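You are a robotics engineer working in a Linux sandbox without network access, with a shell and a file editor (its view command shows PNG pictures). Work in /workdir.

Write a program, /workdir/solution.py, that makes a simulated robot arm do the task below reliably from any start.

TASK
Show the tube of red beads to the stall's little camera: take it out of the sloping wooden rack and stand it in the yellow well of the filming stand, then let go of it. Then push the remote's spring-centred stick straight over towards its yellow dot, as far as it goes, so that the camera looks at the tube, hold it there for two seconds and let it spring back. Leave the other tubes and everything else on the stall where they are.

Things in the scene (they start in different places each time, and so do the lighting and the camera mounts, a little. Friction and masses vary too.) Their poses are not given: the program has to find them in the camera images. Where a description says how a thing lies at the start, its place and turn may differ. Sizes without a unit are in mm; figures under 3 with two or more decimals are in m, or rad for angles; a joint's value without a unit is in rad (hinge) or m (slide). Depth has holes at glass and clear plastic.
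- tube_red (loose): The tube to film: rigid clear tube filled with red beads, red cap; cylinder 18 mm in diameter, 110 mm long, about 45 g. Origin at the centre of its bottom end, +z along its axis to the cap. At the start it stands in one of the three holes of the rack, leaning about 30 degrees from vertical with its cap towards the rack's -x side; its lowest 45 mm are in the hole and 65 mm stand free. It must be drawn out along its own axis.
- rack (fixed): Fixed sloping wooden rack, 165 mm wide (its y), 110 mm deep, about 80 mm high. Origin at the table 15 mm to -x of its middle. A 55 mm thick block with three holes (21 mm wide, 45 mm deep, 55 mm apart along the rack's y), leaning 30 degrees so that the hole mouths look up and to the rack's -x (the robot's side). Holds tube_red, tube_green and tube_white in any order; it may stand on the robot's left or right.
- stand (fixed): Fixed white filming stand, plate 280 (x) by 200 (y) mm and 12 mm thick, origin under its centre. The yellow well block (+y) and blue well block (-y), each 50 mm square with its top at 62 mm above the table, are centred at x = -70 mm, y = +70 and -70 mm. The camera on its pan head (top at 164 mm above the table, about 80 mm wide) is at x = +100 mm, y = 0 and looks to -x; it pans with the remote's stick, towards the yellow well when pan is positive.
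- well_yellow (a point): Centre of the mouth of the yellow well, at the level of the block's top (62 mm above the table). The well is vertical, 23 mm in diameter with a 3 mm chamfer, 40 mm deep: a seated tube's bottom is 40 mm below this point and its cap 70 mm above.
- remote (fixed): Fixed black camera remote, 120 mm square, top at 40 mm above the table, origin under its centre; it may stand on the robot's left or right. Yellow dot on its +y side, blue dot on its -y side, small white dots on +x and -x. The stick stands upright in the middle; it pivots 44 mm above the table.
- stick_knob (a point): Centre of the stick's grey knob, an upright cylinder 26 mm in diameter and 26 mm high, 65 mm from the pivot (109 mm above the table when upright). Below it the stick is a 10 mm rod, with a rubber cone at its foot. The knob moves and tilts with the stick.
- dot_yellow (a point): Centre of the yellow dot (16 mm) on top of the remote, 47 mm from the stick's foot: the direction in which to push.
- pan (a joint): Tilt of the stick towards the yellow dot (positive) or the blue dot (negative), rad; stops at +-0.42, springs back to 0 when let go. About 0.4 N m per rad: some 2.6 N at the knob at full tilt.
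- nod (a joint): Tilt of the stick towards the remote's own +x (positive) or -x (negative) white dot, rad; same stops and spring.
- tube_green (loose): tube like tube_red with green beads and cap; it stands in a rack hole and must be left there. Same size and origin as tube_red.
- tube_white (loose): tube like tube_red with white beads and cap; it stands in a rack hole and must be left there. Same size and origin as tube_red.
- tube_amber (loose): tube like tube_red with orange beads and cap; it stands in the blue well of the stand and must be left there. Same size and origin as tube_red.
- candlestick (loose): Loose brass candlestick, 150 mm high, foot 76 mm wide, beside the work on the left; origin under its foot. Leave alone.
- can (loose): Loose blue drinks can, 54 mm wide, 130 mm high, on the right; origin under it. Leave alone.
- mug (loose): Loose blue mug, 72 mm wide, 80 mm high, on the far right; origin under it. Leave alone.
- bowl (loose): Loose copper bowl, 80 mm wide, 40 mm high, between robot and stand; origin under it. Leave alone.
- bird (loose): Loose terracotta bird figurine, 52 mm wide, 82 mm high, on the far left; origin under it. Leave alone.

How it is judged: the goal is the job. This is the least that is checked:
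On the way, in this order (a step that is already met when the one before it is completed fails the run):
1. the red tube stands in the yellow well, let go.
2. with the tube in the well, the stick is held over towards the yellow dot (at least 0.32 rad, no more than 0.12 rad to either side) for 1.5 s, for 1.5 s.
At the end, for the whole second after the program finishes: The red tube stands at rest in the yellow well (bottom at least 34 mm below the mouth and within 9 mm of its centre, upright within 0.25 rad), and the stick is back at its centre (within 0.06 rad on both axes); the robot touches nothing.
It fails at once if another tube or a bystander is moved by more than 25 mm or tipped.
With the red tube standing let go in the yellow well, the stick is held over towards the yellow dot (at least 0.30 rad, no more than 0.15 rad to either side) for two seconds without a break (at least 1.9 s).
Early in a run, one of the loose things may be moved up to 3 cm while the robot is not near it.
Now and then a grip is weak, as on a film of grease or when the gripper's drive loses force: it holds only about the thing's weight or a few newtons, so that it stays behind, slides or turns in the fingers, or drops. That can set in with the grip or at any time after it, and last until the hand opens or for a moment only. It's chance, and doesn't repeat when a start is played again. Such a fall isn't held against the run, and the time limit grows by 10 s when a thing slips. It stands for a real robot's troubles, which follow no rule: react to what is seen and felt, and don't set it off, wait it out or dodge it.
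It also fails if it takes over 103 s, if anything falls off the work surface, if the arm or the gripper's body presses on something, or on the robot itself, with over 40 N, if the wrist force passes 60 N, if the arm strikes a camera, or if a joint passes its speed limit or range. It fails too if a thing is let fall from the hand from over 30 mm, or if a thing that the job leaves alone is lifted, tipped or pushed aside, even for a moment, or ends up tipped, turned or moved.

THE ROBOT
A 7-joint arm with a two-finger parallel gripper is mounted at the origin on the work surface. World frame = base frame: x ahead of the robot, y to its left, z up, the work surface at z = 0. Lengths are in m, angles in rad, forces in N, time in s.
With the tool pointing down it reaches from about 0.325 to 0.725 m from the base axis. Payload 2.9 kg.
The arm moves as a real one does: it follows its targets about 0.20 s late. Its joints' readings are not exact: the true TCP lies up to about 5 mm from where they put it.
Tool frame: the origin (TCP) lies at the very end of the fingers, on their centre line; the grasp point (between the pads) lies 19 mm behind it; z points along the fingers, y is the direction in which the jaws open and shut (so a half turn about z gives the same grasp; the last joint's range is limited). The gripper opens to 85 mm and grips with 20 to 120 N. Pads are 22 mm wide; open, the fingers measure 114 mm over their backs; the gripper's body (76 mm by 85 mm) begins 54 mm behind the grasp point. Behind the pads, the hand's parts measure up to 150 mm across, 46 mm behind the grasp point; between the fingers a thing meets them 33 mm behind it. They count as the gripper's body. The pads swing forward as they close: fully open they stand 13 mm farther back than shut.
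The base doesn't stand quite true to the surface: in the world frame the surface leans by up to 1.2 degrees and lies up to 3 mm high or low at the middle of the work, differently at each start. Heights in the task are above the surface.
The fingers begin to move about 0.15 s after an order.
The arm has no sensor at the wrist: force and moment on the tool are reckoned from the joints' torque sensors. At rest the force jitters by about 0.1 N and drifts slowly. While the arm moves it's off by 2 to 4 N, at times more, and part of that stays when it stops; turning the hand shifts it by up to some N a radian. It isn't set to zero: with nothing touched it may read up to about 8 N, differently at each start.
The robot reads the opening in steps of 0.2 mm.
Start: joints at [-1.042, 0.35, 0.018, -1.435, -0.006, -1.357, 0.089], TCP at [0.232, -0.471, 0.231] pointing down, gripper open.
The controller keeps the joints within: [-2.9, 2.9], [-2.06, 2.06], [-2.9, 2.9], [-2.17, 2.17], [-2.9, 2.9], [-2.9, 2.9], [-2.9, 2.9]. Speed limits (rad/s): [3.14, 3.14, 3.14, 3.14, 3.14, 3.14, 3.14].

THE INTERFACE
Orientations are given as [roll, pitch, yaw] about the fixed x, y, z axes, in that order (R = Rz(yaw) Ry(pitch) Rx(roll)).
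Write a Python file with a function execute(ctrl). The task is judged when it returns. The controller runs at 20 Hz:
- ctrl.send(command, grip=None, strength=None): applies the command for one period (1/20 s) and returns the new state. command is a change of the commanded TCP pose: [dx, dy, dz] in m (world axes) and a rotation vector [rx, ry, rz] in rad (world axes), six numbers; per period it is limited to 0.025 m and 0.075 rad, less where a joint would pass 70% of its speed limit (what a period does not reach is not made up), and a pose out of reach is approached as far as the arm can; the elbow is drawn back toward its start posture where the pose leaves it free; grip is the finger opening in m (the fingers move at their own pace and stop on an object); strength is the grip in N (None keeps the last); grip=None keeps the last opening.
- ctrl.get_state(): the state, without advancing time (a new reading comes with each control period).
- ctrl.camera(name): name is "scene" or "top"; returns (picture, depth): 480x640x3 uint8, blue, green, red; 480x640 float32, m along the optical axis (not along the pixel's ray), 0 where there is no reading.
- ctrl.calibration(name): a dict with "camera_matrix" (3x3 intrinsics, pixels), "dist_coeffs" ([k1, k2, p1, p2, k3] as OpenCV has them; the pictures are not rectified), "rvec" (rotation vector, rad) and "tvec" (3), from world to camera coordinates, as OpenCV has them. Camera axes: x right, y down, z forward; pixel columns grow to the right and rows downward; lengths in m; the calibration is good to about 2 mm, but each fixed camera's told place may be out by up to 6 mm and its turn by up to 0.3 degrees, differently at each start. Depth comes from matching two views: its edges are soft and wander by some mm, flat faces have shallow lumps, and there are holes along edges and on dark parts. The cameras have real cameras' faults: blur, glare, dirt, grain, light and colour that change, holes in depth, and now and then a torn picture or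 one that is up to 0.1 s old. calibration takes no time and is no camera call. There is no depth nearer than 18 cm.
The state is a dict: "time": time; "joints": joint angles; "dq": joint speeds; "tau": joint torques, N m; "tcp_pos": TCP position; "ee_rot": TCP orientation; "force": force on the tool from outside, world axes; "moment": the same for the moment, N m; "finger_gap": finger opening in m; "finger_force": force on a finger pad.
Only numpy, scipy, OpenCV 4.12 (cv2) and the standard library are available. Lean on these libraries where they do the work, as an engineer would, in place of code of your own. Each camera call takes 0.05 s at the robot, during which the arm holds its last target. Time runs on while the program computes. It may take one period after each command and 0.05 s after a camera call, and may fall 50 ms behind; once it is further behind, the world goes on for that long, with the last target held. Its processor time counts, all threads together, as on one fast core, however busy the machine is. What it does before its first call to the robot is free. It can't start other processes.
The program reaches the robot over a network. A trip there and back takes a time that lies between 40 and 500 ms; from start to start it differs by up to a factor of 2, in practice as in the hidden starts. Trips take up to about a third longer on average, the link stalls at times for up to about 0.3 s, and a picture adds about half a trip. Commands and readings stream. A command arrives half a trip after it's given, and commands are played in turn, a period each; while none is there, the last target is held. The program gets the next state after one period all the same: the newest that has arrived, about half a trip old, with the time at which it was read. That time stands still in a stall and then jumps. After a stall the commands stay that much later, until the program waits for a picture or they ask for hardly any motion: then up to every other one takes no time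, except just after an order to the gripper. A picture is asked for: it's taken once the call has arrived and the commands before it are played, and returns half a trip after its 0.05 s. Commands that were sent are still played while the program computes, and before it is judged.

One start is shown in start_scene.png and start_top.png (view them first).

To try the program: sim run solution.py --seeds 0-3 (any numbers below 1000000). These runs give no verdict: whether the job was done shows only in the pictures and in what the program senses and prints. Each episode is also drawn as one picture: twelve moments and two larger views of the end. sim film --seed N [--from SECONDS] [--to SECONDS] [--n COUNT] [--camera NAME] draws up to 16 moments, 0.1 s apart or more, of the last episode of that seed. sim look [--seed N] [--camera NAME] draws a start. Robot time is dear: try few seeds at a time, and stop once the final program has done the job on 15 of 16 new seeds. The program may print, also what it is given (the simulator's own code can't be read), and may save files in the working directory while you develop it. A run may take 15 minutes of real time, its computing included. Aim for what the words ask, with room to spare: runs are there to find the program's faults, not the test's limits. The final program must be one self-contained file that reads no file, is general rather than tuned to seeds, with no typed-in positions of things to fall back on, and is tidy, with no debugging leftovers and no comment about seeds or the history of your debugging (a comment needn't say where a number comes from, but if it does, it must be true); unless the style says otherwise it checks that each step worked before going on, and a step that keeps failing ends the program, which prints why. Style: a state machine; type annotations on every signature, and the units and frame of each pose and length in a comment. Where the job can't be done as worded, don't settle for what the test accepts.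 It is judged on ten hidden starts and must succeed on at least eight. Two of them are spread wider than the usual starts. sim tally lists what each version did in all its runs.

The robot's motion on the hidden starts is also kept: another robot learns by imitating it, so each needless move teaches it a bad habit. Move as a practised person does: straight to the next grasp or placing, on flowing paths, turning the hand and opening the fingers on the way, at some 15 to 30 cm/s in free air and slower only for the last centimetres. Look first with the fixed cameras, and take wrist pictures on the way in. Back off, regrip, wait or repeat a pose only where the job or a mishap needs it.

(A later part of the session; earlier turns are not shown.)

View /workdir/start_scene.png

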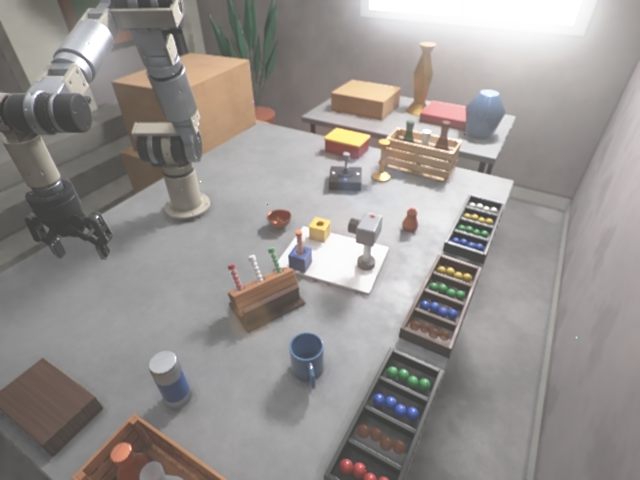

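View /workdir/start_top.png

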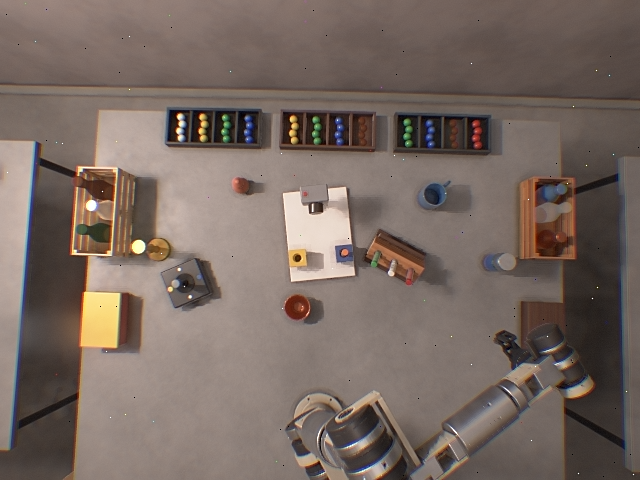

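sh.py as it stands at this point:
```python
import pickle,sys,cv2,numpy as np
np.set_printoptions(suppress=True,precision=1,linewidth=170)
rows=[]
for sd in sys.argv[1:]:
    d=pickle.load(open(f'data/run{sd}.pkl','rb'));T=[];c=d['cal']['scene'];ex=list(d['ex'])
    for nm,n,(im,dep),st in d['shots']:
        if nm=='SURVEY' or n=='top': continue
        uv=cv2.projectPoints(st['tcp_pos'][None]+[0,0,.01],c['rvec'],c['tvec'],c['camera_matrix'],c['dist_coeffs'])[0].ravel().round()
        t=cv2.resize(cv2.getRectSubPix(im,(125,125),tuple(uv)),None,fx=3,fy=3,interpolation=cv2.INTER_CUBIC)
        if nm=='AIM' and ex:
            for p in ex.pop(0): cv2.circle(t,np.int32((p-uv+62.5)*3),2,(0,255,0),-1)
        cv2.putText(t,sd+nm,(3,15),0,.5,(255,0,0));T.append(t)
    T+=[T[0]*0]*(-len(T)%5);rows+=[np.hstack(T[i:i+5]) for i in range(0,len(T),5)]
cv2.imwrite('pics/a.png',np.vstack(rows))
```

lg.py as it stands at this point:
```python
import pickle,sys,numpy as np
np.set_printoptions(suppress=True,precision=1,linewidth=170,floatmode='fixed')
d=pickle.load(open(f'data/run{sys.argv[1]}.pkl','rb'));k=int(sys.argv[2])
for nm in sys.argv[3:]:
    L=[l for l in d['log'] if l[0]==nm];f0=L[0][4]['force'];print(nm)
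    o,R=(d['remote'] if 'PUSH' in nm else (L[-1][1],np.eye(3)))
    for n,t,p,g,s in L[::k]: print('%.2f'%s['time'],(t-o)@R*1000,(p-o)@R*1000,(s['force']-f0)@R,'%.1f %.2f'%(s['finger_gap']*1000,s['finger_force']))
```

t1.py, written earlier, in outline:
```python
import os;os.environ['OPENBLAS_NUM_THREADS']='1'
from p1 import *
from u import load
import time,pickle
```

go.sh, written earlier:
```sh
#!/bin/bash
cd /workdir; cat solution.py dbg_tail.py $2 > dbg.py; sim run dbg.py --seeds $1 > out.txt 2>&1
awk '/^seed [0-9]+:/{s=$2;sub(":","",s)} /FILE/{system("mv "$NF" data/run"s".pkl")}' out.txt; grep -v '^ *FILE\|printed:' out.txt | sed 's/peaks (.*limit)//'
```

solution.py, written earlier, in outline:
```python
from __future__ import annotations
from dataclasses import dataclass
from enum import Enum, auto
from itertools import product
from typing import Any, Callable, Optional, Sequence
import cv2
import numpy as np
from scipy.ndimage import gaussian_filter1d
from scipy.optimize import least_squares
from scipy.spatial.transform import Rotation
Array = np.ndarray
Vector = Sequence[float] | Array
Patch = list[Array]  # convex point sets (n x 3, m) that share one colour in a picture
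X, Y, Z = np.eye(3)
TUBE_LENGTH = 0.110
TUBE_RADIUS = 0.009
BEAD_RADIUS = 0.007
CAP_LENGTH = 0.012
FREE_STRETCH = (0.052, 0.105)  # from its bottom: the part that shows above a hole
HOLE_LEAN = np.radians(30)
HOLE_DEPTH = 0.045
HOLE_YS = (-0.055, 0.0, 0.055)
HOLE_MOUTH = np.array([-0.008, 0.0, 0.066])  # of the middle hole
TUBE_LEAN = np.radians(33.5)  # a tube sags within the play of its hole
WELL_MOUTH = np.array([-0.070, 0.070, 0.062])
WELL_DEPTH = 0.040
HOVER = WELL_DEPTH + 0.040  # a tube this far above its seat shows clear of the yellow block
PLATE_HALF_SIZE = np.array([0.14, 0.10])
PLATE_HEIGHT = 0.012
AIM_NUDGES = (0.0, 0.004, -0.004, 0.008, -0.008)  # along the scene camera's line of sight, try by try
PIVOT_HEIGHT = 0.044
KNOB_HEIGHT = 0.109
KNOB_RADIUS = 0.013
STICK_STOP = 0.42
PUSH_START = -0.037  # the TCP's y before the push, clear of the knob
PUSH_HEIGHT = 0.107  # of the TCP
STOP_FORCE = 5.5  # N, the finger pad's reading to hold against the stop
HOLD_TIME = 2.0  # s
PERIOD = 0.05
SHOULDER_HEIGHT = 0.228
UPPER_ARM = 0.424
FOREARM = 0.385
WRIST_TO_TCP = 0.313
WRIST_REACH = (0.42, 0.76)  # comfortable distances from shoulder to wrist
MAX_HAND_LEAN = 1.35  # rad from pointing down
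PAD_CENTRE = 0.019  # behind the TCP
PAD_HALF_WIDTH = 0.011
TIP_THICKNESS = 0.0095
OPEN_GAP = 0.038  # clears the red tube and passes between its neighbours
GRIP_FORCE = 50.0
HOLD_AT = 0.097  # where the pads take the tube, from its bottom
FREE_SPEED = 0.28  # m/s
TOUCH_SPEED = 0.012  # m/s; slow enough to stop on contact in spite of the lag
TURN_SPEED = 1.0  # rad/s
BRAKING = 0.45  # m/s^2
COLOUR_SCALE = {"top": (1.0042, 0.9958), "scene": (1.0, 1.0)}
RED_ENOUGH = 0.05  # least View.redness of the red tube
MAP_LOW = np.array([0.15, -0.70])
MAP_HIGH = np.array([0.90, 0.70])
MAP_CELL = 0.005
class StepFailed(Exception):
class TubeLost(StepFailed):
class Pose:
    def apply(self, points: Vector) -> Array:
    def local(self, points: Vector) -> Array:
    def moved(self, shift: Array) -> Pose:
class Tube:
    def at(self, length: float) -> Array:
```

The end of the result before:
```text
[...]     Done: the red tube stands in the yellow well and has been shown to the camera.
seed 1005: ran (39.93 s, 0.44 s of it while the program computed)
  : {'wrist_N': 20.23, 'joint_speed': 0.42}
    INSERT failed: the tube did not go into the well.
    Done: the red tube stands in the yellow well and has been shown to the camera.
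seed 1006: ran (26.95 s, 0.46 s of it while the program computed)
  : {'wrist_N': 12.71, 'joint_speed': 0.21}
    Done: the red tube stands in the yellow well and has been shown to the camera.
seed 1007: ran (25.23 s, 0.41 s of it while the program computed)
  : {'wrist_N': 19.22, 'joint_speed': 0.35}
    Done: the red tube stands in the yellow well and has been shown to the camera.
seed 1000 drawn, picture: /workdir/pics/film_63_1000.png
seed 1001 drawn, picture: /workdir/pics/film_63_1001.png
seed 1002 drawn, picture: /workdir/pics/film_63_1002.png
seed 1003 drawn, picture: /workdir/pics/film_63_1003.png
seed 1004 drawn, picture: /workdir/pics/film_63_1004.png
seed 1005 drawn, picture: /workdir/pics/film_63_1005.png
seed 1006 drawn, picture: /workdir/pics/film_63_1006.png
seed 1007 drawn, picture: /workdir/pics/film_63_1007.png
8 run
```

```bash
cd /workdir; ./go.sh 1002,1005; python3 sh.py 1002 1005; python3 lg.py 1002 4 INSERT | head -36
```

View /workdir/pics/a.png

```text
seed 1002: ran (43.7 s, 0.63 s of it while the program computed)
  : {'wrist_N': 24.79, 'joint_speed': 0.38}
    [SURVEY 0.0] [REACH 0.9]   hand [-2.4  5.2  0.5] ang [-36.   -9.8  -0.1] q0.48
    [GRASP 3.6] [CARRY 5.4] [AIM 9.6]   hand [-1.6  2.   3.9] ang [-16.   23.2  -0. ] q0.17
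      held d [-4.4  1.3 -2. ] turn -0.5
    [INSERT 11.0] STIR False 2.8s z38.8 [ 2.3 -0.6 38.8]
    INSERT failed: the tube did not go into the well.
    [AIM 16.8]   hand [-1.8 -1.9 -5.5] ang [-16.4  22.8  -0.2] q0.22
      held d [ 3.2 -0.9  7.5] turn 0.7
    [INSERT 17.5] STIR False 2.8s z41.0 [-1.8  3.4 40.9]
    INSERT failed: the tube did not go into the well.
    [AIM 23.0]   hand [-0.3  5.1  2.2] ang [-16.6  23.6  -0.1] q0.20
      held d [-0.8  0.2 -3.9] turn 0.5
    [INSERT 23.7] STIR False 2.8s z39.5 [ 2.1 -1.6 39.4]
    INSERT failed: the tube did not go into the well.
    [AIM 29.4]   hand [ 0.6 -3.5 -0.1] ang [-16.2  24.2  -0. ] q0.21
      held d [ 0.9 -0.3  0.9] turn 0.4
    [INSERT 30.0] STIR False 2.8s z40.3 [-2.3  9.3 40.1]
    INSERT failed: the tube did not go into the well.
    [AIM 35.5]   hand [ 0.5 -0.4 -0.3] ang [-16.1  24.6   0.1] q0.20
      held d [-1.3  0.4 -3. ] turn 0.0
    [INSERT 36.2] STIR False 2.8s z37.1 [ 2.9 -5.9 37. ]
    Giving up, INSERT keeps failing: the tube did not go into the well.
seed 1005: ran (32.29 s, 0.37 s of it while the program computed)
  : {'wrist_N': 18.17, 'joint_speed': 0.36}
    [SURVEY 0.0] [REACH 1.2]   hand [  1.7 -12.    1. ] ang [ -5.4 -13.6  -0.2] q0.26
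    [GRASP 7.1] [CARRY 9.2] [AIM 12.8]   hand [3.  5.4 3. ] ang [-5.7 20.  -0.3] q0.36
      held d [-2.5  0.3  2.3] turn 0.1
    [INSERT 14.3] [RELEASE 18.2] [REACH_STICK 18.8]   hand [ 0.  -0.5 -0.6] ang [-0.2 -0.2 -0. ] q0.47
    [PUSH_STICK 22.4] [CHECK 29.8] Done: the red tube stands in the yellow well and has been shown to the camera.
seed 1002 drawn, picture: /workdir/pics/film_65_1002.png
seed 1005 drawn, picture: /workdir/pics/film_65_1005.png
2 run
INSERT
11.06 [-8.3  9.8  3.9] [-7.4  9.4  4.5] [0.0 0.0 0.0] 16.7 48.70
11.25 [-7.9  9.6  2.2] [-7.2  9.4  4.6] [-0.1  0.2 -0.0] 16.7 48.70
11.46 [-6.1  8.6 -8.1] [-7.3  9.2  4.1] [-0.0  0.3  0.1] 16.7 48.70
11.66 [ -4.1   7.4 -21.9] [-4.8  8.7 -0.1] [-0.1 -0.5  0.1] 16.7 48.71
11.86 [ -3.7   7.2 -31.5] [ -3.5   7.9 -12.7] [ 0.1  0.4 -0.3] 16.7 48.72
12.06 [ -3.7   7.2 -35.7] [ -3.0   7.2 -24.7] [ 0.7 -1.3 -0.9] 16.7 48.72
12.25 [ -3.7   7.2 -38.2] [ -2.8   6.7 -31.8] [ 0.6 -1.5 -1.3] 16.7 48.72
12.46 [ -3.7   7.2 -40.6] [ -2.7   6.3 -35.6] [ 1.2 -1.7 -1.3] 16.7 48.73
12.63 [ -3.7   7.2 -43.0] [ -2.8   6.5 -37.8] [ 1.8 -2.1 -0.8] 16.7 48.73
12.84 [ -3.7   7.2 -45.4] [ -2.9   6.6 -39.6] [ 1.2 -1.7  5.7] 16.7 49.40
13.06 [ -3.0   6.6 -39.6] [ -3.2   6.6 -39.9] [ 2.2 -1.6 15.0] 16.7 50.30
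13.24 [ -1.7   7.9 -41.9] [ -3.3   6.7 -40.0] [ 2.3 -1.6 18.4] 16.7 50.75
13.44 [ -4.1  10.7 -41.8] [ -3.3   6.7 -39.9] [ 2.7 -2.0 14.2] 16.7 50.39
13.62 [ -8.8   8.2 -41.7] [ -3.2   7.1 -39.9] [ 2.6 -3.3 14.1] 16.7 50.39
13.86 [ -7.2   2.4 -41.8] [ -4.4   7.3 -40.2] [ 5.6 -2.3 19.3] 16.7 50.99
14.06 [ -1.5   0.8 -42.1] [ -5.0   6.4 -40.2] [ 5.8 -2.6 21.2] 16.7 51.04
14.26 [  2.8   5.1 -42.1] [ -4.3   5.8 -40.0] [ 3.5 -2.2 15.2] 16.7 50.42
14.45 [  1.2  10.9 -41.7] [ -2.4   6.3 -39.8] [-0.0 -4.1 15.4] 16.7 50.45
14.64 [ -4.6  12.4 -41.6] [ -1.3   6.7 -39.8] [-2.4 -4.6 15.9] 16.7 50.59
14.85 [ -8.8   8.2 -41.7] [ -2.1   7.7 -40.0] [ 0.4 -5.2 19.5] 16.7 51.24
15.06 [ -7.2   2.4 -42.0] [ -4.2   7.4 -40.2] [ 4.6 -2.8 19.1] 16.7 50.97
15.26 [ -1.5   0.8 -42.1] [ -5.0   6.5 -40.3] [ 5.0 -1.8 21.2] 16.7 51.05
15.45 [  2.8   5.1 -42.1] [ -4.4   5.9 -40.0] [ 3.9 -2.2 14.6] 16.7 50.50
15.66 [  1.2  10.9 -41.7] [ -2.3   6.2 -39.8] [-0.7 -2.5 15.1] 16.7 50.43
15.84 [ -4.6  12.4 -41.6] [ -1.3   6.7 -39.8] [-3.4 -3.2 15.9] 16.7 50.57
16.05 [ -4.5  12.2 -39.5] [ -2.2   7.6 -39.9] [-0.8 -3.0 19.8] 16.7 51.22
16.25 [ -4.2  10.6 -26.4] [ -3.1   7.8 -40.0] [ 0.5 -2.5 16.1] 16.7 50.75
16.46 [-3.9  8.3 -8.2] [ -3.9   8.5 -39.1] [ 1.0 -2.5 -2.2] 16.7 48.78
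16.65 [-3.7  7.3  0.7] [ -5.7  13.8 -21.9] [ 0.7 -0.7 -0.5] 16.7 48.81
17.61 [-5.0  3.9 -3.9] [-4.4  3.5 -2.9] [ 1.5 -2.0 -1.5] 16.7 48.81
17.81 [-5.3  4.8 -7.0] [-5.2  7.7 -2.8] [ 1.8 -1.2 -1.1] 16.7 48.81
18.01 [ -6.6   8.3 -19.0] [-5.2  7.5 -2.8] [ 2.0 -1.1 -1.5] 16.7 48.81
18.21 [ -7.6  11.0 -31.9] [-3.8  8.0 -6.9] [ 2.2 -0.7 -1.4] 16.7 48.82
18.42 [ -7.8  11.4 -40.2] [ -6.3  11.3 -22.9] [ 0.8 -0.4 -1.0] 16.7 48.75
18.62 [ -7.8  11.4 -43.7] [ -7.2  12.2 -34.6] [-0.2 -1.1 -0.5] 16.7 48.74
Exception ignored on flushing sys.stdout:
BrokenPipeError: [Errno 32] Broken pipe
```

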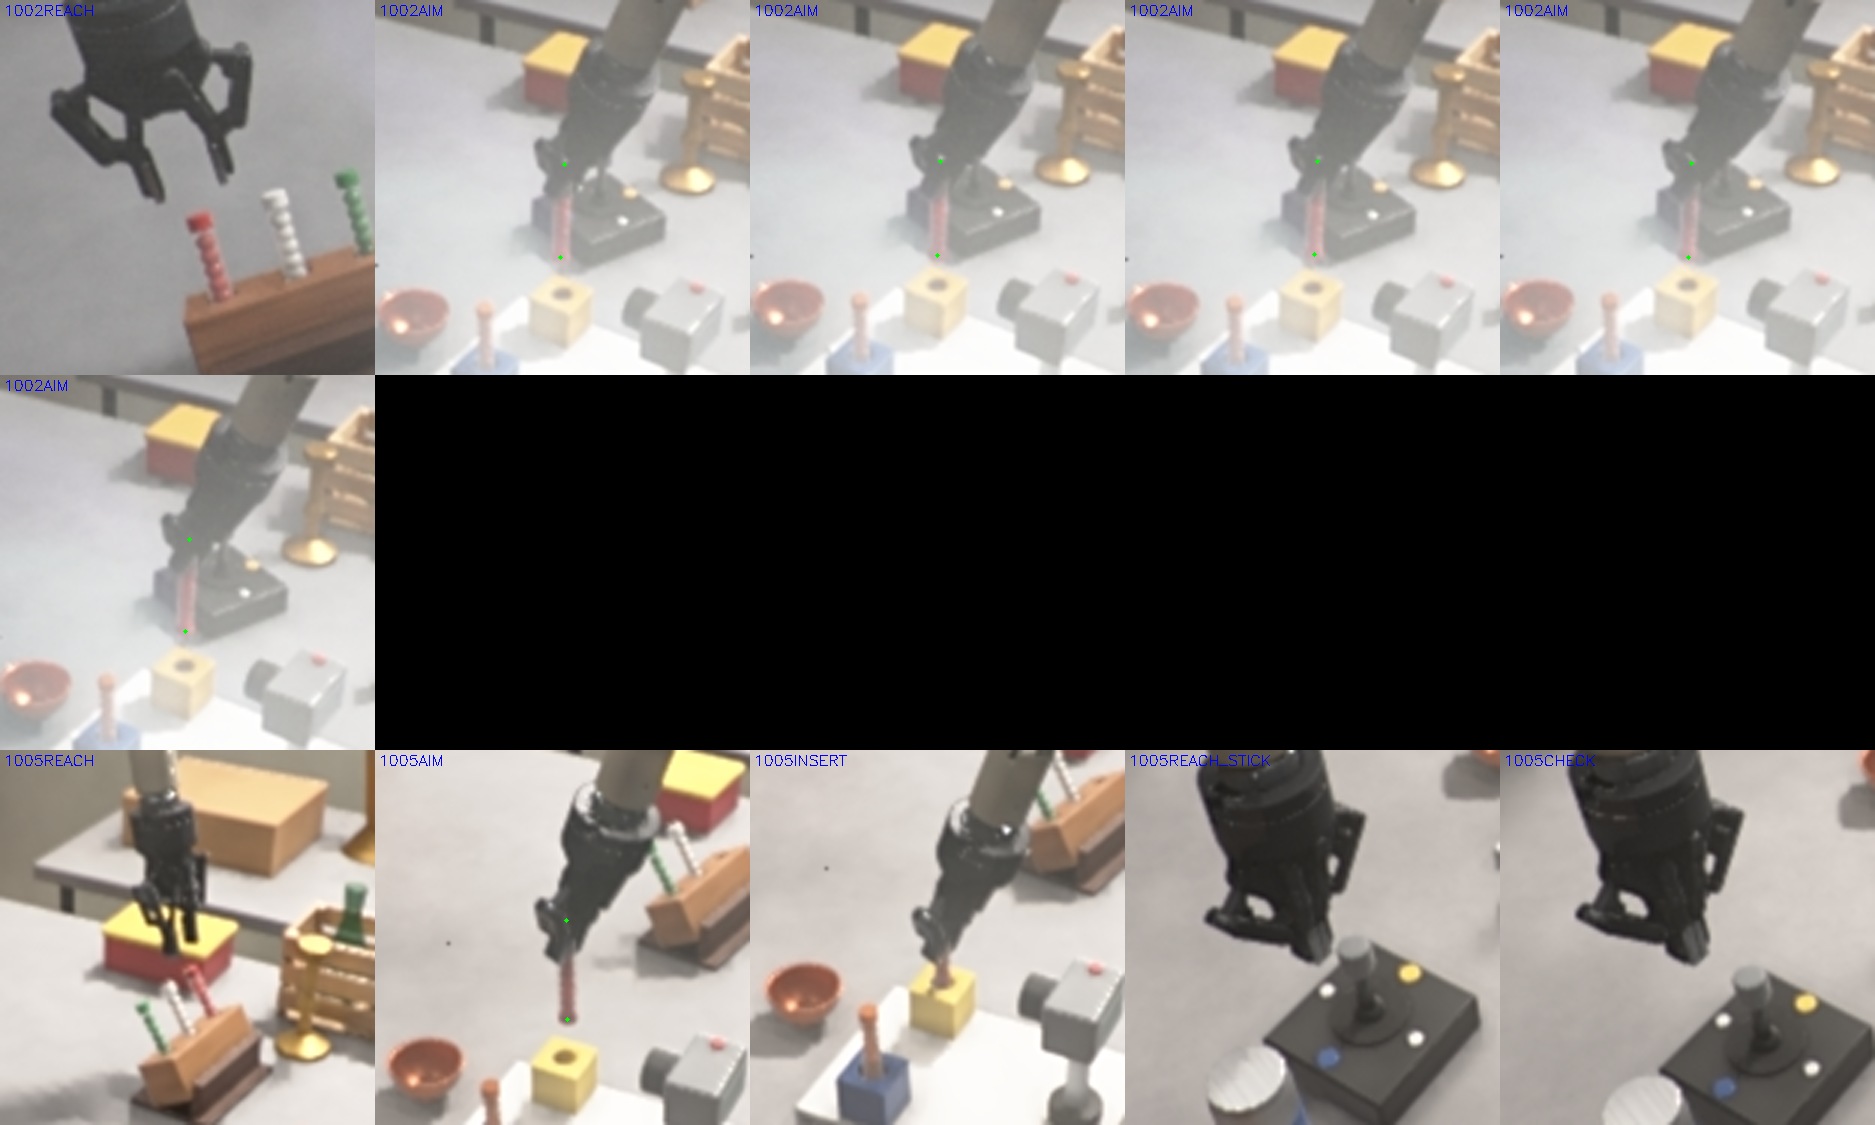

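```bash
cd /workdir; cat > t10.py <<'E'
import os;os.environ['OPENBLAS_NUM_THREADS']='1'
from t1 import overlay
from solution import *
import pickle,glob
np.set_printoptions(suppress=True,linewidth=190,precision=1,floatmode='fixed',sign=' ')
T=[]
for fn in sorted(glob.glob('data/run*.pkl')):
    sd=int(fn[8:-4]);d=pickle.load(open(fn,'rb'));V=top,sc=[View(Camera(s[1],d['cal'][s[1]]),*s[2]) for s in d['shots'][:2]]
    [v.camera.level(v.depth) for v in V]
    a=find_fixture(top,height_map(top),stand_shape,.19,range(-56,57,8));w,m=match_fixture(sc,stand_shape,a,10)
    mo=w.apply(WELL_MOUTH);s=unit((mo-sc.camera.pose.pos)*(1,1,0));B=np.array([np.cross(s,Z),s]);eye=w.local(sc.camera.pose.pos);P=placed(well_shape(eye),w)
    def f(im,P,r=3):
        m=sc.match(im,P,r);return sc.camera.slide(mo,m.shift,Z),m.quality
    R=[f(sc.colour,P,2),f(sc.yellowness,P),f(sc.grey,P[-1:]),f(np.dstack([sc.yellowness,.4*sc.grey]),P)]
    print(sd,'%.2f'%m.quality,*[f'{n} {B@x*1e3} {q:.2f}' for n,(x,q) in zip(('col','yel','hole','mix'),R)])
    if sd in(1002,17,25,27):T+=[overlay(sc,placed(well_shape(eye),w.moved(x)),40,9) for x in[0*Z]+[r[0] for r in R]]
cv2.imwrite('pics/a.png',np.vstack([np.hstack(T[i:i+5]) for i in range(0,len(T),5)]))
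E
python3 t10.py
```

View /workdir/pics/a.png

```text
0 0.53 col [-0.2  0.4] 0.81 yel [-0.3  0.5] 0.72 hole [ 0.0  0.6] 0.81 mix [-0.2  0.4] 0.76
1 0.58 col [ 0.6  0.2] 0.63 yel [-0.3  1.1] 0.78 hole [ 2.8 -0.2] 0.64 mix [-0.1  0.8] 0.74
10 0.53 col [-0.2 -0.5] 0.82 yel [-0.6 -0.4] 0.74 hole [ 0.1  0.0] 0.77 mix [-0.3 -0.5] 0.79
1002 0.55 col [ 0.5  0.5] 0.67 yel [-0.3  0.8] 0.77 hole [ 1.1  0.8] 0.72 mix [ 0.0  0.6] 0.74
1005 0.60 col [ 0.4 -0.1] 0.73 yel [-1.0  0.3] 0.76 hole [ 0.7  0.1] 0.76 mix [-0.3  0.1] 0.76
11 0.59 col [ 0.4  0.3] 0.75 yel [-0.7  0.5] 0.81 hole [ 0.9  0.3] 0.79 mix [-0.2  0.4] 0.79
12 0.59 col [ 0.8  0.7] 0.63 yel [-0.7  1.8] 0.76 hole [ 2.1  0.8] 0.77 mix [-0.3  1.5] 0.73
13 0.54 col [ 0.5  0.8] 0.60 yel [ 0.1  0.7] 0.79 hole [ 1.3  0.6] 0.80 mix [ 0.3  0.7] 0.72
14 0.55 col [ 0.3 -0.1] 0.76 yel [-0.8  0.9] 0.71 hole [ 1.3  0.4] 0.74 mix [-0.4  0.3] 0.74
15 0.65 col [ 1.2  1.1] 0.58 yel [-0.0  2.0] 0.78 hole [ 2.2  0.7] 0.65 mix [ 0.4  1.6] 0.73
17 0.39 col [ 0.5  4.3] 0.43 yel [ 0.6  5.6] 0.55 hole [ 0.2  4.3] 0.58 mix [ 0.5  4.8] 0.46
18 0.61 col [ 1.1  1.3] 0.65 yel [-0.1  2.2] 0.67 hole [ 1.6  1.5] 0.69 mix [ 0.3  1.8] 0.67
19 0.62 col [ 0.4  0.6] 0.77 yel [-0.6  0.8] 0.75 hole [ 0.7  0.8] 0.79 mix [ 0.0  0.6] 0.77
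20 0.64 col [ 0.4  0.3] 0.80 yel [-0.0  0.1] 0.83 hole [ 0.8  0.6] 0.77 mix [ 0.2  0.2] 0.82
21 0.59 col [ 0.3 -0.3] 0.83 yel [-0.1 -0.4] 0.82 hole [ 0.6 -0.0] 0.78 mix [ 0.1 -0.4] 0.83
22 0.54 col [-0.5  0.6] 0.75 yel [ 1.4  0.5] 0.63 hole [-1.0  0.8] 0.75 mix [ 0.2  0.7] 0.70
23 0.54 col [-0.2 -0.3] 0.56 yel [-1.2  0.8] 0.72 hole [-0.2 -0.2] 0.79 mix [-0.6  0.0] 0.63
24 0.53 col [ 1.1  1.5] 0.62 yel [-0.2  1.5] 0.59 hole [ 0.7  2.2] 0.68 mix [ 0.7  1.4] 0.62
25 0.60 col [ 2.1 -0.1] 0.66 yel [ 0.5  1.2] 0.79 hole [ 2.4 -0.2] 0.67 mix [ 1.1  0.9] 0.72
26 0.57 col [ 0.8 -0.5] 0.48 yel [-0.9  0.1] 0.67 hole [ 0.5 -0.4] 0.60 mix [-0.2 -0.2] 0.60
27 0.41 col [-0.4  2.9] 0.63 yel [-0.5  4.5] 0.76 hole [-0.8  3.5] 0.59 mix [-0.5  4.3] 0.73
28 0.62 col [ 0.4 -0.4] 0.73 yel [-0.8  0.4] 0.66 hole [ 0.8 -0.1] 0.71 mix [ 0.1 -0.3] 0.71
29 0.62 col [ 1.7 -0.1] 0.63 yel [ 0.3  0.8] 0.67 hole [ 1.7 -0.2] 0.53 mix [ 1.0  0.4] 0.64
3 0.52 col [ 0.0 -0.2] 0.75 yel [-0.8 -0.6] 0.66 hole [ 0.5  0.2] 0.78 mix [-0.2 -0.4] 0.72
30 0.55 col [ 1.3  2.2] 0.59 yel [ 0.3  3.3] 0.78 hole [ 2.0  1.6] 0.62 mix [ 0.3  2.9] 0.72
31 0.57 col [ 0.3  0.6] 0.74 yel [-1.0  1.7] 0.71 hole [ 0.7  1.4] 0.75 mix [-0.3  1.1] 0.73
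32 0.52 col [ 0.9  0.4] 0.72 yel [ 0.8 -0.4] 0.67 hole [ 1.2  0.9] 0.71 mix [ 0.9  0.1] 0.71
33 0.52 col [ 0.2  0.4] 0.74 yel [ 0.2  5.0] 0.61 hole [ 0.1  0.9] 0.73 mix [ 0.2  0.9] 0.67
34 0.57 col [-0.3 -0.5] 0.81 yel [-0.3  1.3] 0.70 hole [-0.4 -0.1] 0.77 mix [-0.3 -0.0] 0.77
35 0.49 col [ 0.8  1.2] 0.44 yel [-1.0  1.6] 0.60 hole [ 1.7  1.8] 0.65 mix [-0.3  1.3] 0.55
4 0.59 col [-0.5  0.1] 0.78 yel [-1.0 -0.8] 0.75 hole [-0.1  0.2] 0.83 mix [-0.7 -0.4] 0.77
5 0.58 col [ 0.1 -0.6] 0.65 yel [-1.3  0.9] 0.74 hole [ 0.8 -0.5] 0.69 mix [-0.8  0.2] 0.72
6 0.52 col [ 0.5 -0.3] 0.61 yel [ 0.1  3.7] 0.61 hole [-0.2  0.1] 0.79 mix [ 0.6  0.4] 0.58
7 0.55 col [ 0.5 -0.2] 0.80 yel [-0.5 -0.7] 0.76 hole [ 0.8  0.3] 0.75 mix [ 0.3 -0.4] 0.79
8 0.48 col [ 0.8  1.0] 0.36 yel [ 0.3  6.6] 0.57 hole [ 0.2  1.3] 0.69 mix [ 0.3  2.8] 0.41
9 0.58 col [ 0.6  0.3] 0.39 yel [-1.4  1.6] 0.72 hole [ 0.7  0.6] 0.79 mix [-0.7  1.0] 0.58
```

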